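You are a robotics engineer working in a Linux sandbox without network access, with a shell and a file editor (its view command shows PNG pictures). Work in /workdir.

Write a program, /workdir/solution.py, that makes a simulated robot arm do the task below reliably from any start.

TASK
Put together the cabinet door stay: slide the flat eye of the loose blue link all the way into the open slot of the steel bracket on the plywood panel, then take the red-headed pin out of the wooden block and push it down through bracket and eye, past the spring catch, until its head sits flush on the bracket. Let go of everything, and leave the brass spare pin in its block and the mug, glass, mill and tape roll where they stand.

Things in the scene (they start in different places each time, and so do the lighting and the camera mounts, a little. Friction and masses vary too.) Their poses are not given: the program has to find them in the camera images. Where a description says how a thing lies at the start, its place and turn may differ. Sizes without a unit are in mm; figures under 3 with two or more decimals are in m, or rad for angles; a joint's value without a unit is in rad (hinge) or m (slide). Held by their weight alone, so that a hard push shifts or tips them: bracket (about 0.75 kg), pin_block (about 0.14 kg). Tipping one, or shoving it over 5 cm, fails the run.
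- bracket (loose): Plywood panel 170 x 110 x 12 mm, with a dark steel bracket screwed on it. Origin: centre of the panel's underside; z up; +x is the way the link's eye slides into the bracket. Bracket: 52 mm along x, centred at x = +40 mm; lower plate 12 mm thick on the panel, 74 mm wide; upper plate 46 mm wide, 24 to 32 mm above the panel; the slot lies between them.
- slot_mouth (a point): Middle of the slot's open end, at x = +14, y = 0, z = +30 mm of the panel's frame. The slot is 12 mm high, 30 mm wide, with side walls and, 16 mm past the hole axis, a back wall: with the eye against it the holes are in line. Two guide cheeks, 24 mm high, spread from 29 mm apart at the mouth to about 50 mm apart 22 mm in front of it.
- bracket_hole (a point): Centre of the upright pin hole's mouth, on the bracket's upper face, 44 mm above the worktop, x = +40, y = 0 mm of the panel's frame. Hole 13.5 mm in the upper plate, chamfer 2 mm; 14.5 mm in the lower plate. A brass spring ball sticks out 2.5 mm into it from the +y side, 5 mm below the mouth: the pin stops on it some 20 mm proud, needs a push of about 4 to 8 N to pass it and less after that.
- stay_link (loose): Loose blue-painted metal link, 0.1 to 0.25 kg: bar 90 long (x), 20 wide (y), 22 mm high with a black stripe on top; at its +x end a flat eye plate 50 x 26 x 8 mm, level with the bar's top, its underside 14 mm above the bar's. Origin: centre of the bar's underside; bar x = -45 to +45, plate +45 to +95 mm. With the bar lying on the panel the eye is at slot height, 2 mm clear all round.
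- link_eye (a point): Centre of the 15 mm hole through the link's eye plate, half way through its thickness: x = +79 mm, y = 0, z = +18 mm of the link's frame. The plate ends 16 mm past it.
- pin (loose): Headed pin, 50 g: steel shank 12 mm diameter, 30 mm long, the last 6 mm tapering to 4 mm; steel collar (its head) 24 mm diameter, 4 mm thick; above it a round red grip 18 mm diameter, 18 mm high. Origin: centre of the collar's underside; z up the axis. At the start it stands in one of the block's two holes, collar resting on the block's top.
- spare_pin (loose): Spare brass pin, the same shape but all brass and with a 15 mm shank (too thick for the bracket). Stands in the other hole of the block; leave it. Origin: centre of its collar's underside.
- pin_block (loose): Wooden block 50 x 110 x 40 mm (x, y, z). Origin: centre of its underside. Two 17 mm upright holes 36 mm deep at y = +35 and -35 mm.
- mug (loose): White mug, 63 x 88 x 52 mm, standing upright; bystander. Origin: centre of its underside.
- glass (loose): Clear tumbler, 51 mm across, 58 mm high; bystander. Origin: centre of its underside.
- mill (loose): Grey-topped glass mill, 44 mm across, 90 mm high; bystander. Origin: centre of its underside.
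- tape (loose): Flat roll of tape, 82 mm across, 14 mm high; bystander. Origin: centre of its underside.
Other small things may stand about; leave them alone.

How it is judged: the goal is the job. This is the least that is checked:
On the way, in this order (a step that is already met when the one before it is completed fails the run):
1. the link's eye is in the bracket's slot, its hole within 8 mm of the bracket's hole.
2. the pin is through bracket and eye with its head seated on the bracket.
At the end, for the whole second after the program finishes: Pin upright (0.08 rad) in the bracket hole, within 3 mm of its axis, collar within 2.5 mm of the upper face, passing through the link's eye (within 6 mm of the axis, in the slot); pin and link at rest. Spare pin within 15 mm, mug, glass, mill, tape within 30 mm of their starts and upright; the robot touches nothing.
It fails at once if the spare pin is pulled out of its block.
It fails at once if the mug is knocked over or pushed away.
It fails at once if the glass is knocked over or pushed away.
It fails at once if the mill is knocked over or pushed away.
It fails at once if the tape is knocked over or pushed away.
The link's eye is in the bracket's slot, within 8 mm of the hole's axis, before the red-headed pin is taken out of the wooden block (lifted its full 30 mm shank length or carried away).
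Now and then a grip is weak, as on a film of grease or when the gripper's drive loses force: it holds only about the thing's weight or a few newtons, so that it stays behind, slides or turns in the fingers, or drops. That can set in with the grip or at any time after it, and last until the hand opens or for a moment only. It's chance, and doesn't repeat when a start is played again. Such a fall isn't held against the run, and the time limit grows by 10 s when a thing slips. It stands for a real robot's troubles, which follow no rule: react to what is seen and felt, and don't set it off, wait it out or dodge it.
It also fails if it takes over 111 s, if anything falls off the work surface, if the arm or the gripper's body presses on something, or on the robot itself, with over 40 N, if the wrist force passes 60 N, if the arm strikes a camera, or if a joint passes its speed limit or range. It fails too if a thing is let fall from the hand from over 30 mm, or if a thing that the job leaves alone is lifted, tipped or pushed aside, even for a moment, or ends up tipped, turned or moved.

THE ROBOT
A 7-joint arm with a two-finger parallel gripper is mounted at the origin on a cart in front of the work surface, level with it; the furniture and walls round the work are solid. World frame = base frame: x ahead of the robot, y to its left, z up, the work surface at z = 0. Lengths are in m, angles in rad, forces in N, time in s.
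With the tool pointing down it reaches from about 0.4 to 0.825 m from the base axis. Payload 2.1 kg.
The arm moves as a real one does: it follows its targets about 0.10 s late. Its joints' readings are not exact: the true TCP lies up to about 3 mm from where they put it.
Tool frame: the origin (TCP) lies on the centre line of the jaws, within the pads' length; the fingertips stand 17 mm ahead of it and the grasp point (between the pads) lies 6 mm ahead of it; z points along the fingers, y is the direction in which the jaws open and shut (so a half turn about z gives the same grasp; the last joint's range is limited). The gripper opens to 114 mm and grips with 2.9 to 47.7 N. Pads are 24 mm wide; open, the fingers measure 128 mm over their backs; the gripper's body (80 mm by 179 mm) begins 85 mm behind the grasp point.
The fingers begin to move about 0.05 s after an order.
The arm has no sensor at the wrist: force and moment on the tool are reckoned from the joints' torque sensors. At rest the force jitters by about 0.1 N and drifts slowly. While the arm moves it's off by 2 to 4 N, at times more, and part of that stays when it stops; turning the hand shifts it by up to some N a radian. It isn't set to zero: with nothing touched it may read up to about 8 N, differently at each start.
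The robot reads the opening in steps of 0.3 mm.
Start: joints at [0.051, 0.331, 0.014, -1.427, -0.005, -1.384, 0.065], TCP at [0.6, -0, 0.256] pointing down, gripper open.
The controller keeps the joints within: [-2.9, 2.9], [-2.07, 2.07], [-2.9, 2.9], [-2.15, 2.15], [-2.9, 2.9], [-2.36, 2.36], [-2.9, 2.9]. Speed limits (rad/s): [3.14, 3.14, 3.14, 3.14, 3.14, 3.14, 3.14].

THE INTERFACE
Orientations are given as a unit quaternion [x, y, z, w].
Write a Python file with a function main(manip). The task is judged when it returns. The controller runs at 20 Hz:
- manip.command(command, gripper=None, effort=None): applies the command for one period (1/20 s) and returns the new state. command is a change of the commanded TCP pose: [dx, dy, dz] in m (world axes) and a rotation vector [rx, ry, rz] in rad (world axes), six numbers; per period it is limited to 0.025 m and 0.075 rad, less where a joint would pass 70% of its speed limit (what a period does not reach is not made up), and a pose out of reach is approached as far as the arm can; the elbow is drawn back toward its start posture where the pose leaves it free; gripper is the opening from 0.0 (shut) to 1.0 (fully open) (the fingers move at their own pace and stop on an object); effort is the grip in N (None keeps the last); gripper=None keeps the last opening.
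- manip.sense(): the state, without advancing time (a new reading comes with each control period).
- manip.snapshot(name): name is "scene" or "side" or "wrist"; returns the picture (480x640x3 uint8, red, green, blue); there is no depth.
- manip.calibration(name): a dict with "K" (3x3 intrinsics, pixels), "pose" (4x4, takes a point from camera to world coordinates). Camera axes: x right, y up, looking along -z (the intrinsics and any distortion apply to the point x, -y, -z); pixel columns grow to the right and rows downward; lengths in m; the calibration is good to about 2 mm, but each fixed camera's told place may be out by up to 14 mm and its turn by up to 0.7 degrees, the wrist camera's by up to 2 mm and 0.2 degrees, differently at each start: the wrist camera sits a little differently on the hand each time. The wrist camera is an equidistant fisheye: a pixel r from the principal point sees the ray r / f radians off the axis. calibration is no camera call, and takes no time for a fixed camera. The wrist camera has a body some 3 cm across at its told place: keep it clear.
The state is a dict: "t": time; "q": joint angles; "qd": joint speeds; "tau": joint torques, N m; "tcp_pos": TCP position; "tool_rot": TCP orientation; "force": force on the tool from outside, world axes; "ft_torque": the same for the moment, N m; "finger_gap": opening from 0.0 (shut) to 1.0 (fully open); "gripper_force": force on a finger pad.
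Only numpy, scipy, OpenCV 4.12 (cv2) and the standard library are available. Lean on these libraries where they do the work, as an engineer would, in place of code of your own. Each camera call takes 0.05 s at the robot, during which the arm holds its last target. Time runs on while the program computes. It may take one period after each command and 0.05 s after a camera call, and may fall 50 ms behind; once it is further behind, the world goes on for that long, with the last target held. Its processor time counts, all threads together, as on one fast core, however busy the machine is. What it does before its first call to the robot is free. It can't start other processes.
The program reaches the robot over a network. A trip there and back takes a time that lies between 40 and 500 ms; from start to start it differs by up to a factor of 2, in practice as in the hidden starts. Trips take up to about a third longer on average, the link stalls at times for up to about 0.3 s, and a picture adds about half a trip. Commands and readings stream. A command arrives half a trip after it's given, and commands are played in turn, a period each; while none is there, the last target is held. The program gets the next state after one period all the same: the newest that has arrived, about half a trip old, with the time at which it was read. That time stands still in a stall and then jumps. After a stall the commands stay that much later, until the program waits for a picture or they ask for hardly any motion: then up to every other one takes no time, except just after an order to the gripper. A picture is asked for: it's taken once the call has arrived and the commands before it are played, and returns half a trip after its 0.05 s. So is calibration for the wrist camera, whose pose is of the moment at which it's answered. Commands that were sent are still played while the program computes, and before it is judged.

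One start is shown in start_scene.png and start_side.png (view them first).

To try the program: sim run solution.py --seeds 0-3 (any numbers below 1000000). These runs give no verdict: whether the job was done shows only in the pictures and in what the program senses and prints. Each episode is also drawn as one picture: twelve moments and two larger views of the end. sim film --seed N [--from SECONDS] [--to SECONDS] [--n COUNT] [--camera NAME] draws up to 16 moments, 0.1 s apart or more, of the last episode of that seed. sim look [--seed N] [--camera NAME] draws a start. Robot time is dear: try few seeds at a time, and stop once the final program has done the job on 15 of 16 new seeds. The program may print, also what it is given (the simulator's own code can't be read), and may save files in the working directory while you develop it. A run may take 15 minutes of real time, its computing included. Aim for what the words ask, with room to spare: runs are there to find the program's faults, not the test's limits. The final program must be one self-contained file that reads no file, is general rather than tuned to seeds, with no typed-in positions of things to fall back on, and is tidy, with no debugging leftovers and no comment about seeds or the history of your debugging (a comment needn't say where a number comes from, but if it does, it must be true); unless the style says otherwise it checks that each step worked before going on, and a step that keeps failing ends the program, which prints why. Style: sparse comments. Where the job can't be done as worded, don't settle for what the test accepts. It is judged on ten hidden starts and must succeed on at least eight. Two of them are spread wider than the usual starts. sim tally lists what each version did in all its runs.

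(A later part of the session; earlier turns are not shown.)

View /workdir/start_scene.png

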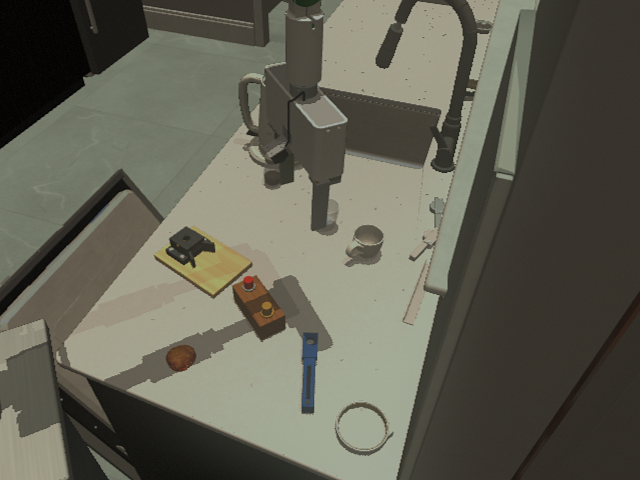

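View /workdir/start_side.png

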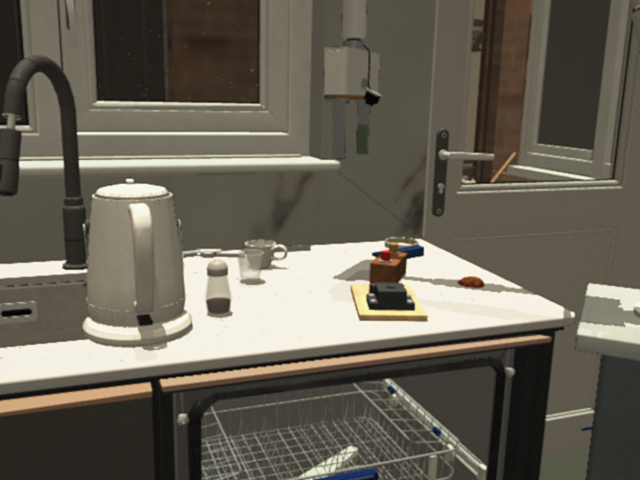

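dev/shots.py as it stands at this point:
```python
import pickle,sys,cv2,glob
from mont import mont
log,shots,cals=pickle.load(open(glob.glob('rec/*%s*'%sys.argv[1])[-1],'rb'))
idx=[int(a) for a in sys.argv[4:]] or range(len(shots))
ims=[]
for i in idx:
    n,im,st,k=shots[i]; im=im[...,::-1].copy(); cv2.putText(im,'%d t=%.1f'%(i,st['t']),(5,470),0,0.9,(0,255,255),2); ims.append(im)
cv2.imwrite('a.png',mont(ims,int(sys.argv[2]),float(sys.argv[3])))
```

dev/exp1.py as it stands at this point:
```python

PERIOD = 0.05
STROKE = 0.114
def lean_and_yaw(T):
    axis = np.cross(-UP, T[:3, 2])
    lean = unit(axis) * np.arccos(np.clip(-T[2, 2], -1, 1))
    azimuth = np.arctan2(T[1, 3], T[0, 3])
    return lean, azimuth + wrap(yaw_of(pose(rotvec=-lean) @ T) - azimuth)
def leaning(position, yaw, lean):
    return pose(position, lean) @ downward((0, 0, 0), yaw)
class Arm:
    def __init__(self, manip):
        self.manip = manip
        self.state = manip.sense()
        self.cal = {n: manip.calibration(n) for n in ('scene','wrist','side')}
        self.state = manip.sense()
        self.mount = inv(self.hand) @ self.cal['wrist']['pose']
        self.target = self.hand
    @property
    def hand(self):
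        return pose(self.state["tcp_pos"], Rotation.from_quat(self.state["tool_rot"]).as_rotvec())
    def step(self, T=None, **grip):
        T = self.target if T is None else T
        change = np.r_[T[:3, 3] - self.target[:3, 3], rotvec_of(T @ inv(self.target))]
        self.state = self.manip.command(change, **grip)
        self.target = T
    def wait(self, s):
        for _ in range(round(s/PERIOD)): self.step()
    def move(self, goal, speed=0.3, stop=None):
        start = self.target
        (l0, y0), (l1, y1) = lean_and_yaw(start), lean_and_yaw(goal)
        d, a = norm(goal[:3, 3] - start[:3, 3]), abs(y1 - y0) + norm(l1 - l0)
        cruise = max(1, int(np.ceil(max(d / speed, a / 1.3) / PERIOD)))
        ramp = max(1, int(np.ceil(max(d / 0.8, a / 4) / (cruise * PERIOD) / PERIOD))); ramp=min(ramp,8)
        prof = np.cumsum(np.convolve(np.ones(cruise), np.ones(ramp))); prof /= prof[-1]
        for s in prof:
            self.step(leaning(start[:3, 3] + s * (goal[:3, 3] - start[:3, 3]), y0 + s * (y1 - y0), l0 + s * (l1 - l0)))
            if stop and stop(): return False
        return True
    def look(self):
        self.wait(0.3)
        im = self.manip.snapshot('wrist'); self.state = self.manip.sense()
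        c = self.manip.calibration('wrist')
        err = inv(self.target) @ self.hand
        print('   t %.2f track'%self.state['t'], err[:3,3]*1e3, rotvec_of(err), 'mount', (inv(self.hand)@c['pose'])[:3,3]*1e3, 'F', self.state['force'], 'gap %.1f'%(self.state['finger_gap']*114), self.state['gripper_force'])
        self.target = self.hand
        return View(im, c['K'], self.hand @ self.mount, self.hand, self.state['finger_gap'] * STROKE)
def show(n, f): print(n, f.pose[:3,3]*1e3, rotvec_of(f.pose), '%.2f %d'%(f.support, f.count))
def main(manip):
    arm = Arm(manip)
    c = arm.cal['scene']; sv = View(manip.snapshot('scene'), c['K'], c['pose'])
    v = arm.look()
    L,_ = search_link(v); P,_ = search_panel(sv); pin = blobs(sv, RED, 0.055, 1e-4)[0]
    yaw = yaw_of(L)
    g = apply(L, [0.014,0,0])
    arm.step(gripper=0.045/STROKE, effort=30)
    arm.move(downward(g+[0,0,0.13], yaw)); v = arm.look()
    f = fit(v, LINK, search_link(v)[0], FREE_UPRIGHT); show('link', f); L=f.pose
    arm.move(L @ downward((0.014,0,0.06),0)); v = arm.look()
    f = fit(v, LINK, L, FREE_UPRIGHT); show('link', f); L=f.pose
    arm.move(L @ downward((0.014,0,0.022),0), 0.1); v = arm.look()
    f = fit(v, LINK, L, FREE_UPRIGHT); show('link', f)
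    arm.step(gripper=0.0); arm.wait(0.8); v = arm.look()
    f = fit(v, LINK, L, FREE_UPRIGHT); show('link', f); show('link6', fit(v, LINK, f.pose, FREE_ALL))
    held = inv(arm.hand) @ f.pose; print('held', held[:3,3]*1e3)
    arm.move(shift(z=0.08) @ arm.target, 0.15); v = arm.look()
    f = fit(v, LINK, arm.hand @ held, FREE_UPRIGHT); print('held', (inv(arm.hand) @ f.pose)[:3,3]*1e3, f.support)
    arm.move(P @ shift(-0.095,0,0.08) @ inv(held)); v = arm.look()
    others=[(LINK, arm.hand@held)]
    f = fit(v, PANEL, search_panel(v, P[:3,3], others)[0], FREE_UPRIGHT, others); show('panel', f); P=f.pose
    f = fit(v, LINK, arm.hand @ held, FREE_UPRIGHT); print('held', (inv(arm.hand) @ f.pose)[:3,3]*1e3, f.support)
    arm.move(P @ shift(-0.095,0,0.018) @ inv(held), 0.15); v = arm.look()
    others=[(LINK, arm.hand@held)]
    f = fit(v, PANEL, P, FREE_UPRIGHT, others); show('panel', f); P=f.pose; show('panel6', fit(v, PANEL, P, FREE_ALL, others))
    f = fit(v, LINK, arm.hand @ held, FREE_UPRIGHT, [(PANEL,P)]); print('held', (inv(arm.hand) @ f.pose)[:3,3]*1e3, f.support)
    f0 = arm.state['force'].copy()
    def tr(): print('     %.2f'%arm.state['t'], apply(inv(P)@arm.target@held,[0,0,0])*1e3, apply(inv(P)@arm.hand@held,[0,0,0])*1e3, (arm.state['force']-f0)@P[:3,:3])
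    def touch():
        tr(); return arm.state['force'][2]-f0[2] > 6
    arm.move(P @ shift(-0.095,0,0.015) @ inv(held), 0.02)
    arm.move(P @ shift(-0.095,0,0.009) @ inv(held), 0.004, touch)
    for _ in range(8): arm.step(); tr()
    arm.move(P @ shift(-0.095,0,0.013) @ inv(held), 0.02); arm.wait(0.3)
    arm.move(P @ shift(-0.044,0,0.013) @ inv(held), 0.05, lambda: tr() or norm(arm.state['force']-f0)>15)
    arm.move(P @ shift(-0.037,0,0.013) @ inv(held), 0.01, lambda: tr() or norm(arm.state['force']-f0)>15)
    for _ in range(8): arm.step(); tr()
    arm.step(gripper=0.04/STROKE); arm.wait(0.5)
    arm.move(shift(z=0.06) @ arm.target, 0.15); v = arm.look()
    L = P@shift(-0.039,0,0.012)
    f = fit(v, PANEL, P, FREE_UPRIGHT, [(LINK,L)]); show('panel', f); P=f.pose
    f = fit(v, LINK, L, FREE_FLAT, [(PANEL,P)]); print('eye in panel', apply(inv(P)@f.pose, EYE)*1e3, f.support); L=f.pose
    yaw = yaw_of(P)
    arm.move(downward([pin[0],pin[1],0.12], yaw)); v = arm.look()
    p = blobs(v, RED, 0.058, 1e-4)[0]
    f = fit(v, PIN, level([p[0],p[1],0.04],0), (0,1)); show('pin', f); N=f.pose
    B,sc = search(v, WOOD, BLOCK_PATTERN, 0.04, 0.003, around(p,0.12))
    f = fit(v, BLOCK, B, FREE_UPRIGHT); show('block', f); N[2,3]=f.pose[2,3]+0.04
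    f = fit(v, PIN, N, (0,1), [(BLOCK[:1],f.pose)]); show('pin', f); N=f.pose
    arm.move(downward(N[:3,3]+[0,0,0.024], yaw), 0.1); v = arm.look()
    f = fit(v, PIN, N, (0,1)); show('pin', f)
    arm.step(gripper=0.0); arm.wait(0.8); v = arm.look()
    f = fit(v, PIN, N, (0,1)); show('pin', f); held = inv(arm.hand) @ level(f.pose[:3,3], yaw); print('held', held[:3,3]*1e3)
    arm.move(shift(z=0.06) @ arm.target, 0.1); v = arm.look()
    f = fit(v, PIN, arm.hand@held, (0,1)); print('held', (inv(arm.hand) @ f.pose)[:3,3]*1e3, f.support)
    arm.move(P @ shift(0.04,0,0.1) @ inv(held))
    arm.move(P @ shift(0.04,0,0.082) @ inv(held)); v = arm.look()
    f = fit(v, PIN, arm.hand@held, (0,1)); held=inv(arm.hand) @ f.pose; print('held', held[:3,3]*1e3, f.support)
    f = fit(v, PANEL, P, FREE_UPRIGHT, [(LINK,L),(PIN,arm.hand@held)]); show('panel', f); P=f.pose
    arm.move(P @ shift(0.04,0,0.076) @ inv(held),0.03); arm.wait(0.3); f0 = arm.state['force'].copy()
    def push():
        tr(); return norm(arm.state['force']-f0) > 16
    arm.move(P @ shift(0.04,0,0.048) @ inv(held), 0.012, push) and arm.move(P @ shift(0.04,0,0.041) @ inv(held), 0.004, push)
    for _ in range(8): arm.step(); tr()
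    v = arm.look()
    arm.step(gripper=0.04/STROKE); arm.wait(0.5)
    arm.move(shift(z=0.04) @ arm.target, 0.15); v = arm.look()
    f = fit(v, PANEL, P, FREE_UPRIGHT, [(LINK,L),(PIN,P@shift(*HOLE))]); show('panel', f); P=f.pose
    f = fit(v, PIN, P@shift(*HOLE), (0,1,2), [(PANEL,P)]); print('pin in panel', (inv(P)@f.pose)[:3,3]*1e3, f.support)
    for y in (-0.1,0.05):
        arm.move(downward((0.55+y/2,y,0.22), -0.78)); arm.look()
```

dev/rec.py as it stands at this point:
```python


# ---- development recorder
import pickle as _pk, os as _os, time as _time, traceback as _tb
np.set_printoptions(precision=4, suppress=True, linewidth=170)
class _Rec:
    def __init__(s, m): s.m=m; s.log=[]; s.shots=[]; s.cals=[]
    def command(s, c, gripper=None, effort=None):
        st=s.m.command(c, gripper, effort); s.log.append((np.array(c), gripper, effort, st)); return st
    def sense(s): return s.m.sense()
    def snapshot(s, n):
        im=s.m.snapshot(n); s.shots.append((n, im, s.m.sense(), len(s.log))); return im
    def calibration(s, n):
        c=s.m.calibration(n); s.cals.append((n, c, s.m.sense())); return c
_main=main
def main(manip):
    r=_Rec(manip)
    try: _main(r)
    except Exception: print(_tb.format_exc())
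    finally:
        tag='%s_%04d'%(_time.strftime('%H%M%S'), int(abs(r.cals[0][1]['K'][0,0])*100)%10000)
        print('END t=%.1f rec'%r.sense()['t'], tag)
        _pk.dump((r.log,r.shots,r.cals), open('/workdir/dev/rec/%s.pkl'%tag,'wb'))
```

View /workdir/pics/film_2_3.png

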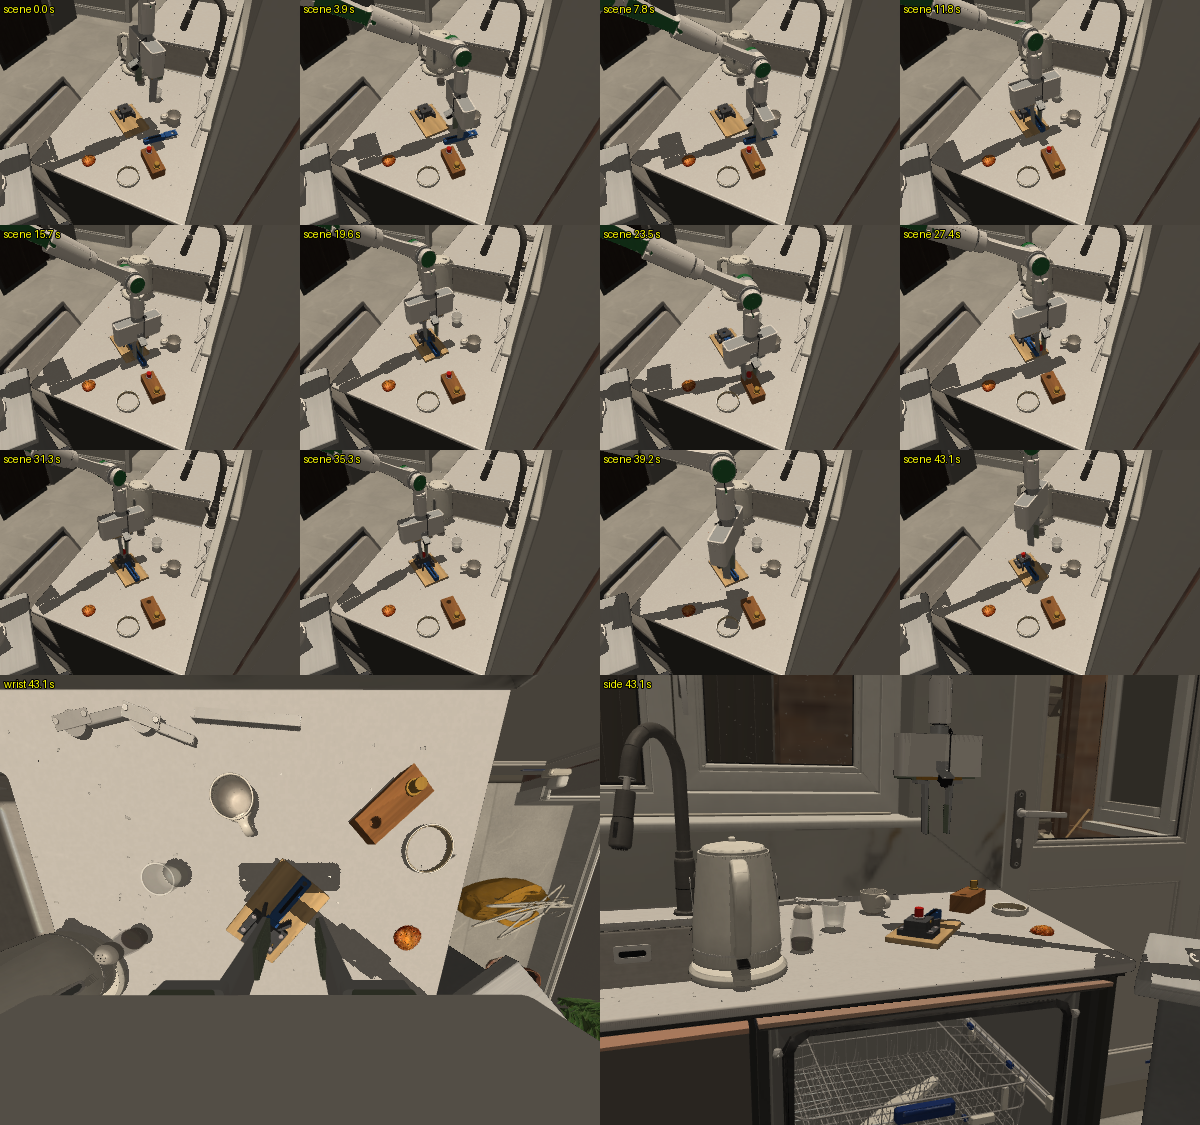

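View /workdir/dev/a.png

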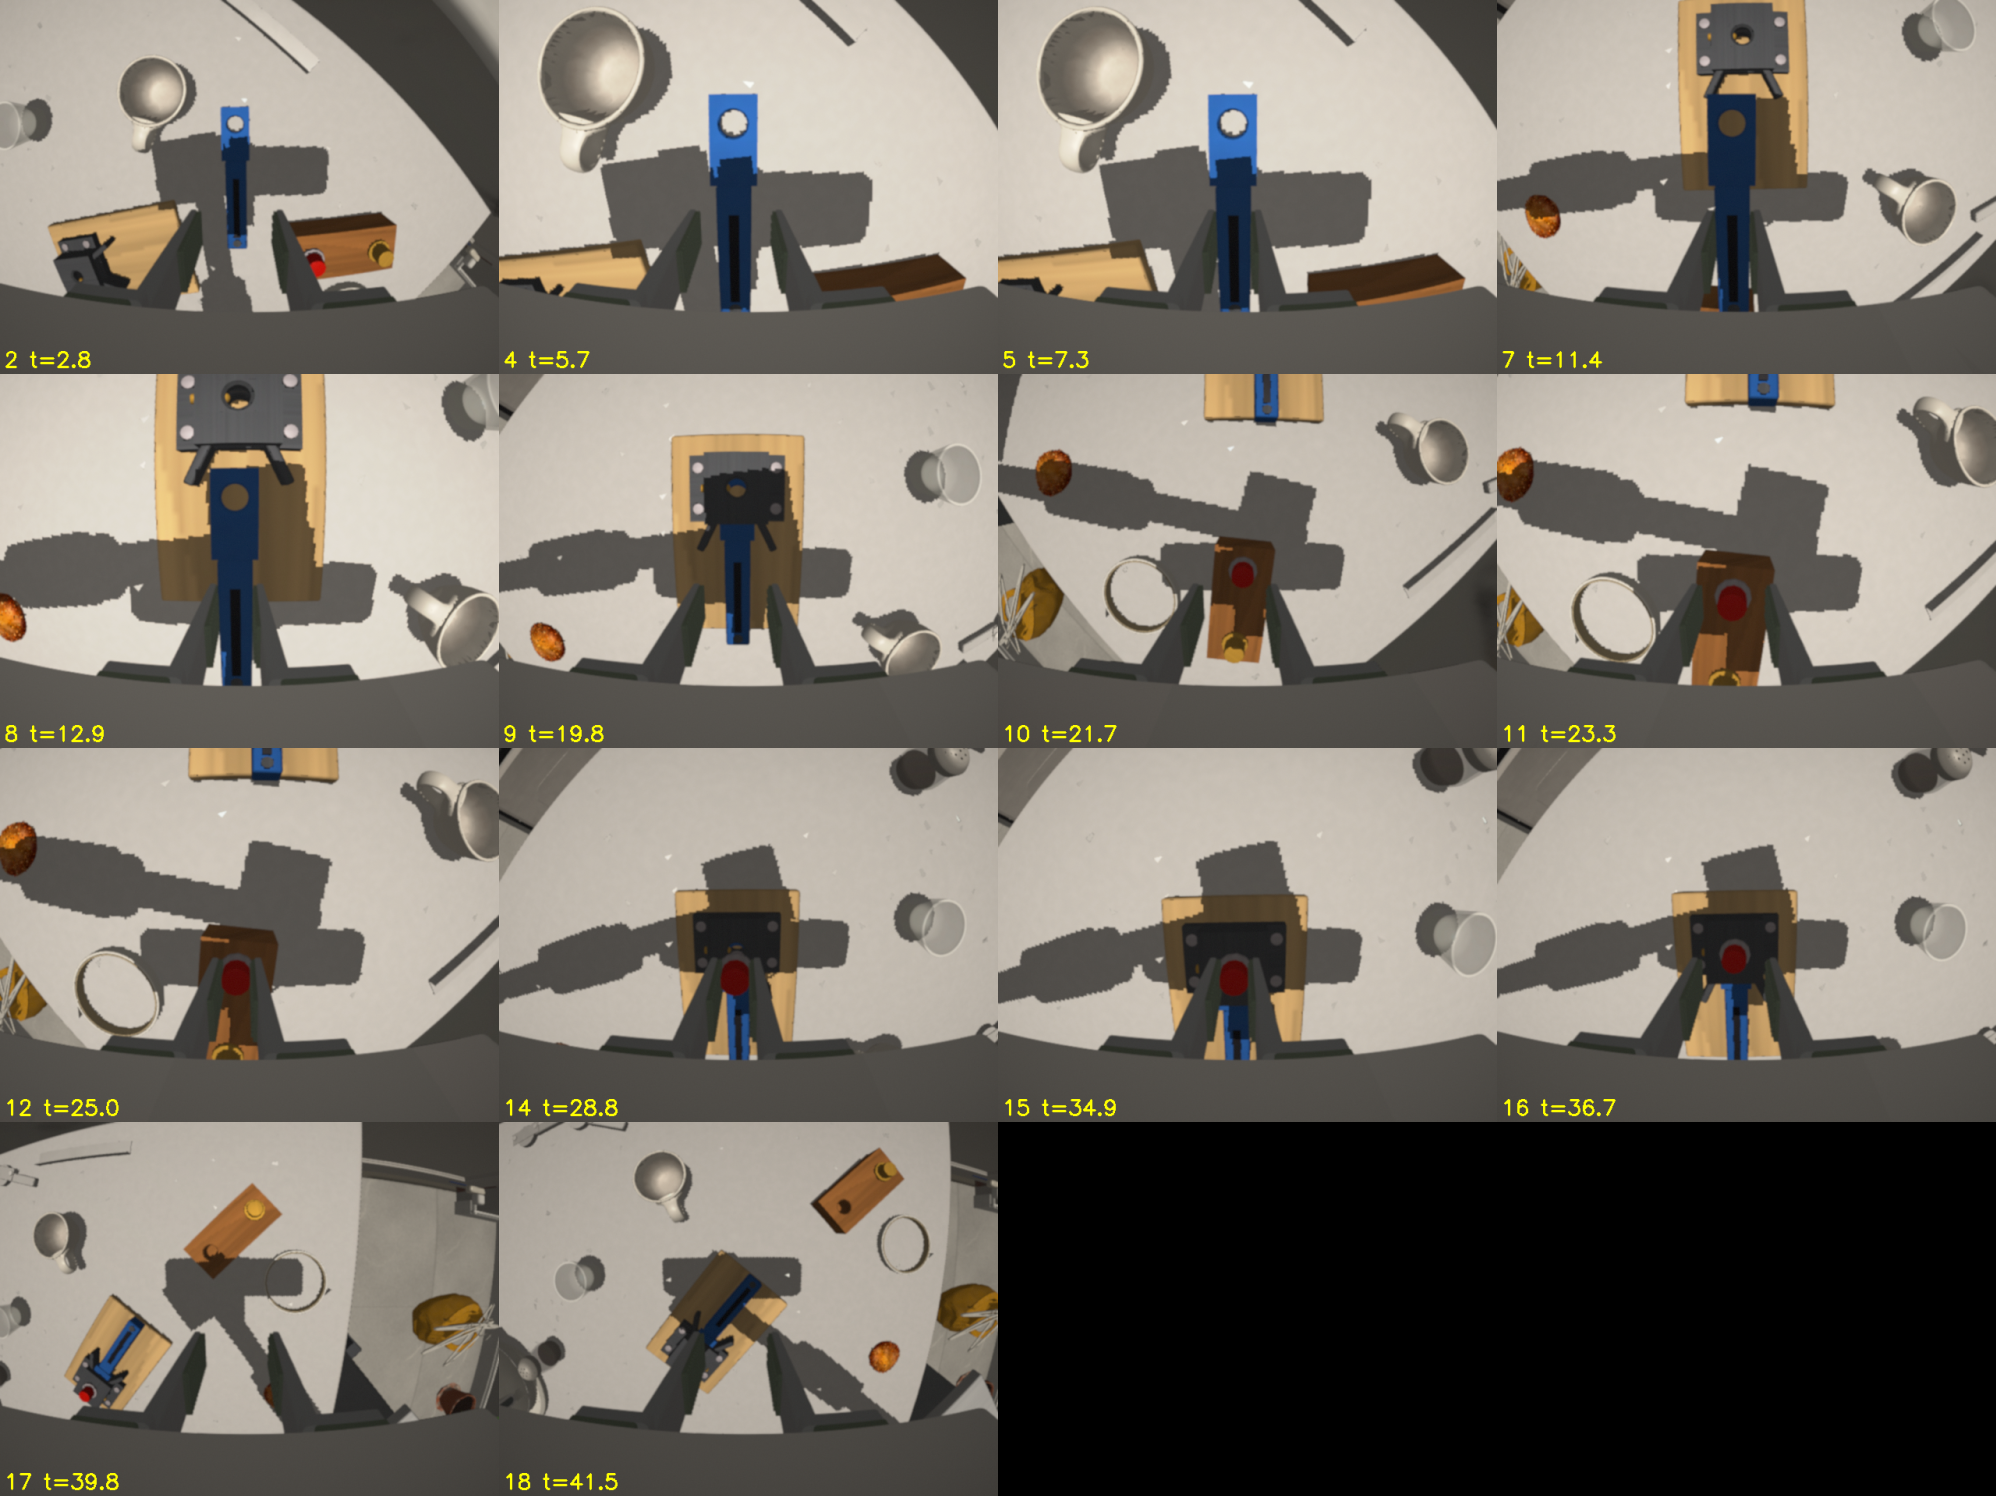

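```bash
cd /workdir/dev; cat > plot.py <<'E'
import numpy as np,cv2
def plot(panels,t,W=1900,H=200,fn='a.png'):
    out=[]
    cols=[(0,0,255),(0,160,0),(255,0,0),(0,0,0),(200,0,200),(0,160,200),(160,160,0)]
    for name,Y,lo,hi in panels:
        im=np.full((H,W,3),255,np.uint8); Y=np.asarray(Y).reshape(len(t),-1)
        X=lambda x:(x-t[0])/(t[-1]-t[0])*(W-1)
        for k in range(int(t[0]),int(t[-1])+1):
            cv2.line(im,(int(X(k)),0),(int(X(k)),H),(230,230,230)); cv2.putText(im,str(k),(int(X(k)),H-3),0,0.35,(0,0,0))
        for v in np.linspace(lo,hi,9): y=int((hi-v)/(hi-lo)*(H-1)); cv2.line(im,(0,y),(W,y),(215,215,215)); cv2.putText(im,'%.3g'%v,(0,y+4),0,0.35,(0,0,0))
        for j in range(Y.shape[1]):
            cv2.polylines(im,[np.column_stack([X(t),((hi-Y[:,j])/(hi-lo)*(H-1)).clip(0,H)]).astype(np.int32)],False,cols[j%7],1,cv2.LINE_AA)
        cv2.putText(im,name,(40,14),0,0.5,(0,0,0)); im[-1]=0; out.append(im)
    cv2.imwrite(fn,np.vstack(out))
E
cat > t3.py <<'E'
import pickle,glob,numpy as np,sys
from plot import plot
log,shots,cals=pickle.load(open(glob.glob('rec/*091436*')[-1],'rb'))
c=np.array([l[0] for l in log]); t=np.array([l[3]['t'] for l in log]); p=np.array([l[3]['tcp_pos'] for l in log]); F=np.array([l[3]['force'] for l in log]); qd=np.array([l[3]['qd'] for l in log])
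cmd=np.array([.6,0,.256])+np.cumsum(c[:,:3],0)
for d in (5,6,7): print(d,np.abs(p[d:]-cmd[:-d]).mean(0)*1e3)
d=6;e=np.zeros_like(p); e[d:]=p[d:]-cmd[:-d]
m=(t>4)&(t<36)
plot([('err mm',e[m]*1e3,-4,4),('cmd vel',c[m,:3]*20,-.1,.1),('F',F[m],-8,8),('qd',qd[m],-.1,.1),('gap',np.array([[l[3]['finger_gap']*114,l[3]['gripper_force']] for l in log])[m],0,48)],t[m],H=240)
print(cals[1])
E
python3 t3.py
cat > kin.py <<'E'
import pickle,glob,numpy as np
from scipy.optimize import least_squares
from scipy.spatial.transform import Rotation as R
np.set_printoptions(precision=4,suppress=True,linewidth=150)
Q=[];P=[];O=[]
for f in glob.glob('rec/*.pkl')[:12]:
    log=pickle.load(open(f,'rb'))[0]
    for l in log[::5]: Q.append(l[3]['q']);P.append(l[3]['tcp_pos']);O.append(l[3]['tool_rot'])
Q=np.array(Q);P=np.array(P);O=R.from_quat(O)
print(Q.min(0),Q.max(0))
import itertools
best=[]
for sg in itertools.product((1,-1),repeat=6):
    ax=np.array([[0,0,1],[0,sg[0],0],[0,0,sg[1]],[0,sg[2],0],[0,0,sg[3]],[0,sg[4],0],[0,0,sg[5]]],float)
    r=R.identity(len(Q))
    for j in range(7): r=r*R.from_rotvec(Q[:,j:j+1]*ax[j])
    d=r.inv()*O; e=(d*d[0].inv()).magnitude().max(); best.append((e,sg,d[0].as_rotvec()))
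best.sort(key=lambda b:b[0]); print(best[:3])
sg=best[0][1]; ax=np.array([[0,0,1],[0,sg[0],0],[0,0,sg[1]],[0,sg[2],0],[0,0,sg[3]],[0,sg[4],0],[0,0,sg[5]]],float)
r=R.identity(len(Q));A=[np.tile(np.eye(3),(len(Q),1,1))[:,:,2:]]
for j in range(7): r=r*R.from_rotvec(Q[:,j:j+1]*ax[j]); A.append(r.as_matrix())
A=np.concatenate(A,2).reshape(-1,22); x=np.linalg.lstsq(A,P.ravel(),rcond=1e-7)[0]; print(x[0],x[1:].reshape(7,3),np.abs(A@x-P.ravel()).max())
E
python3 kin.py
```

View /workdir/dev/a.png

```text
5 [1.03791946 1.60036031 1.35925867]
6 [0.69697825 0.78954228 1.05185232]
7 [0.81583823 2.37539637 2.28429502]
('wrist', {'K': array([[382.24164591,   0.        , 316.04304622],
       [  0.        , 382.24164591, 238.23135402],
       [  0.        ,   0.        ,   1.        ]]), 'pose': array([[ 3.65927136e-04,  9.68376503e-01,  2.49493114e-01,
         6.70634576e-01],
       [-9.99988188e-01,  1.56356774e-03, -4.60212880e-03,
        -5.16477249e-03],
       [-4.84669278e-03, -2.49488483e-01,  9.68365637e-01,
         4.12429121e-01],
       [ 0.00000000e+00,  0.00000000e+00,  0.00000000e+00,
         1.00000000e+00]])}, {'t': 0.1, 'q': array([ 4.97628838e-02,  3.34777002e-01,  1.73192662e-02, -1.43144591e+00,
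       -7.85980761e-05, -1.38367673e+00,  6.55325512e-02]), 'qd': array([-0.00081217,  0.00339631,  0.00030523, -0.00313032,  0.00160826,
       -0.00069525, -0.00122699]), 'tau': array([ -0.5319181 , -17.97939529,  -1.24891181,   8.85667428,
        -0.41688665,  -0.4083253 ,   0.03769319]), 'tcp_pos': array([0.59855313, 0.00236561, 0.25090231]), 'tool_rot': array([ 9.99987484e-01,  3.13353241e-04, -4.30583607e-03, -2.52870160e-03]), 'force': array([0.62021224, 0.80460147, 1.95470845]), 'ft_torque': array([ 0.03223467, -0.12617115,  0.03937645]), 'gripper_force': 0.0, 'finger_gap': 1.0000176149374669})
[-0.118   0.2347 -0.3975 -1.7891 -0.0986 -1.3837 -1.8151] [ 0.3381  0.5949  0.2443 -1.4314  0.1    -0.8991  0.852 ]
[(np.float64(6.683232025492033e-16), (1, 1, -1, 1, -1, 1), array([ 0.    , -0.    ,  3.1416])), (np.float64(0.04294826009466755), (-1, 1, 1, 1, 1, 1), array([0.0271, 0.0159, 3.1414])), (np.float64(0.20019148803929251), (1, 1, -1, -1, -1, 1), array([-0.    , -0.0002,  3.1416]))]
0.10681999999999602 [[-0.      0.0332  0.1068]
 [ 0.      0.0332  0.2375]
 [-0.     -0.0337  0.2375]
 [ 0.     -0.0337  0.2258]
 [ 0.     -0.018   0.2258]
 [-0.     -0.018   0.1616]
 [ 0.     -0.      0.1616]] 5.551115123125783e-16
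```

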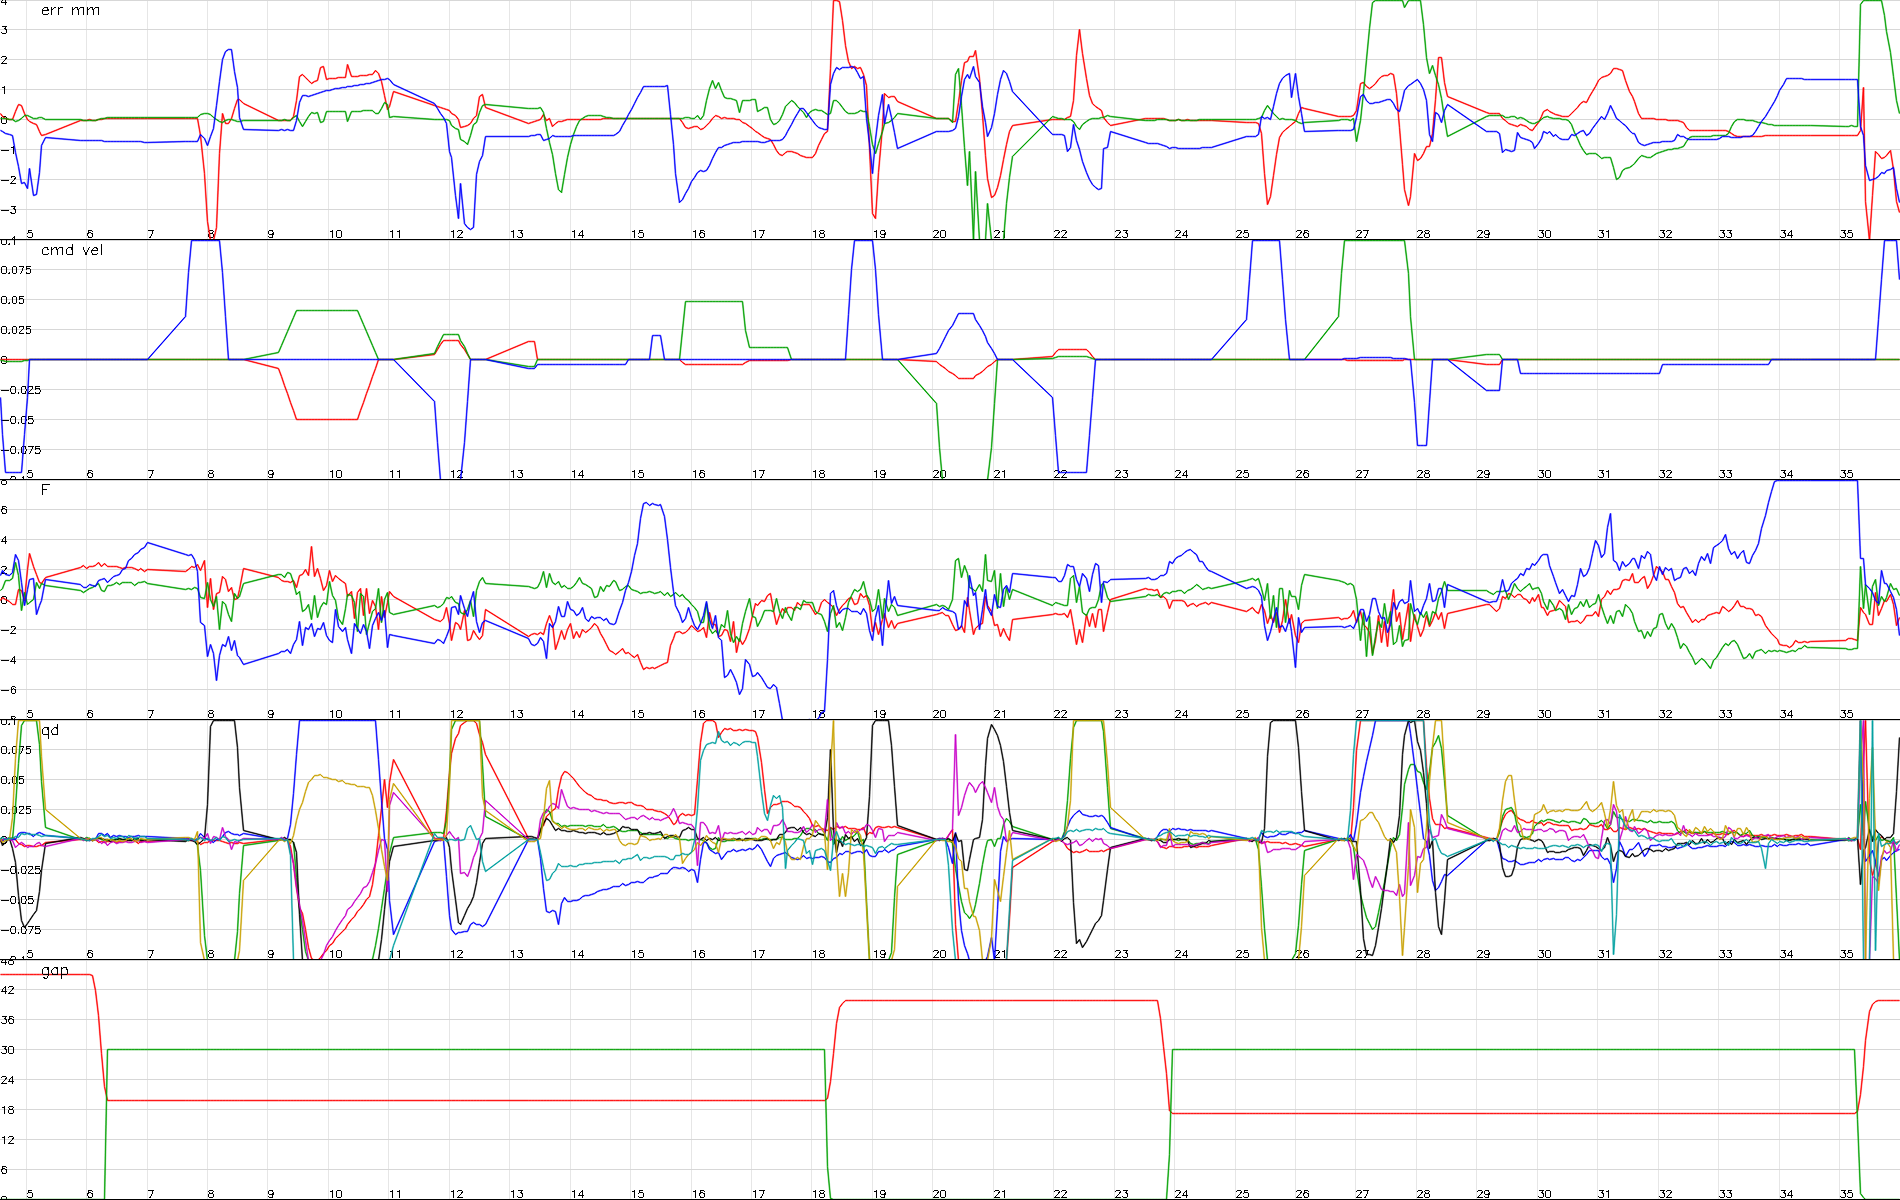

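```bash
cd /workdir/dev; python3 - <<'E'
s=open('exp1.py').read()
s=s[:s.index('def main')].replace("        self.target = self.hand\n        return View","        return View").replace("self.wait(0.3)","self.wait(0.8)")
s+='''
def main(manip):
    arm = Arm(manip); arm.wait(1.0); arm.target=arm.hand
    c = arm.cal['scene']; sv = View(manip.snapshot('scene'), c['K'], c['pose'])
    pin = blobs(sv, RED, 0.055, 1e-4)[0]
    v = arm.look()
    for p,y in (((0.62,-0.10,0.20),0.75),((0.66,0.08,0.16),0.2),((0.62,0.25,0.26),0.7)):
        arm.move(downward(p,y)); arm.look()
    arm.step(gripper=0.04/STROKE, effort=30)
    arm.move(downward([pin[0],pin[1],0.12], 1.57)); v = arm.look()
    p = blobs(v, RED, 0.058, 1e-4)[0]
    f = fit(v, PIN, level([p[0],p[1],0.04],0), (0,1)); show('pin', f); N=f.pose
    arm.move(downward(N[:3,3]+[0,0,0.024], 1.57), 0.1); arm.wait(0.5)
    arm.step(gripper=0.0); arm.wait(0.6)
    arm.move(shift(z=0.058) @ arm.target, 0.1)
    arm.move(downward((0.5,0.0,0.122),1.57))
    k=[0]
    def drop():
        k[0]+=1
        if k[0]==6: arm.step(gripper=0.04/STROKE)
    arm.move(downward((0.53,0.12,0.122),1.57),0.15,drop)
    arm.look(); arm.move(downward((0.52,0.03,0.10),1.57)); arm.look(); arm.look()
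    arm.move(downward((0.48,0.07,0.10),0)); arm.look()
'''
open('exp2.py','w').write(s)
E
cat p1_vision.py exp2.py rec.py > run.py; cd ..; time sim run dev/run.py --seeds 1; cd dev; python3 shots.py $(ls rec | tail -1) 3 1 1 2 3 4 5 6 7 8 9
```

View /workdir/dev/a.png

```text
seed 1: ran (26.7 s)
  peaks (forces smoothed over 0.04 s; joint_speed as a share of its limit): {'wrist_N': 1.68, 'joint_speed': 0.47}
  printed:
       t 2.59 track [-0.0009  0.0057  0.0014] [-0. -0.  0.] mount [  70.6813    6.7549 -162.148 ] F [-0.6456 -2.2225 -0.5825] gap 114.0 0.0
       t 4.83 track [-0.636   2.734  -4.5774] [-0.0049  0.0087  0.0007] mount [  70.8195    6.6781 -162.1906] F [ 1.1679  2.0429 -1.6064] gap 114.0 0.0
       t 7.17 track [ 1.0704  3.249  -4.5977] [-0.0054  0.0089  0.0018] mount [  70.7433    6.4235 -162.123 ] F [ 1.4263 -0.419  -0.7646] gap 114.0 0.0
       t 9.57 track [-0.5261  2.7145 -4.6464] [-0.005   0.0084  0.0005] mount [  70.6828    6.7664 -162.1328] F [2.2842 0.8972 0.1451] gap 114.0 0.0
       t 12.93 track [-2.1887  1.5953 -4.6434] [-0.0052  0.0087  0.0002] mount [  70.6048    6.731  -162.1503] F [0.8506 7.0575 1.1183] gap 39.9 0.0
    pin [ 532.5096 -190.515    40.    ] [0. 0. 0.] 0.74 69
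       t 18.87 track [-2.3803  1.4883 -4.6348] [-0.0051  0.0087  0.0007] mount [  70.6849    6.7477 -162.1501] F [ 1.566   4.1217 -0.0467] gap 39.9 0.0
       t 20.88 track [-2.3265  1.4457 -4.8184] [-0.0055  0.0088  0.0005] mount [  70.6781    6.7416 -162.1491] F [ 2.1256  4.7711 -1.3698] gap 39.9 0.0
       t 22.22 track [-2.465   0.7807 -4.4037] [-0.0042  0.0087  0.0007] mount [  70.6776    6.7818 -161.9534] F [ 2.1314  4.9319 -0.7065] gap 39.9 0.0
       t 25.11 track [ 1.55    2.4759 -4.6655] [-0.005   0.0089  0.001 ] mount [  70.6582    6.7277 -162.1241] F [ 1.4673 -0.7909 -0.8709] gap 39.9 0.0
    END t=25.3 rec 092113_3440
seed 1 drawn, picture: /workdir/pics/film_3_1.png
1 run

real	1m5.064s
user	0m0.025s
sys	0m0.008s
```

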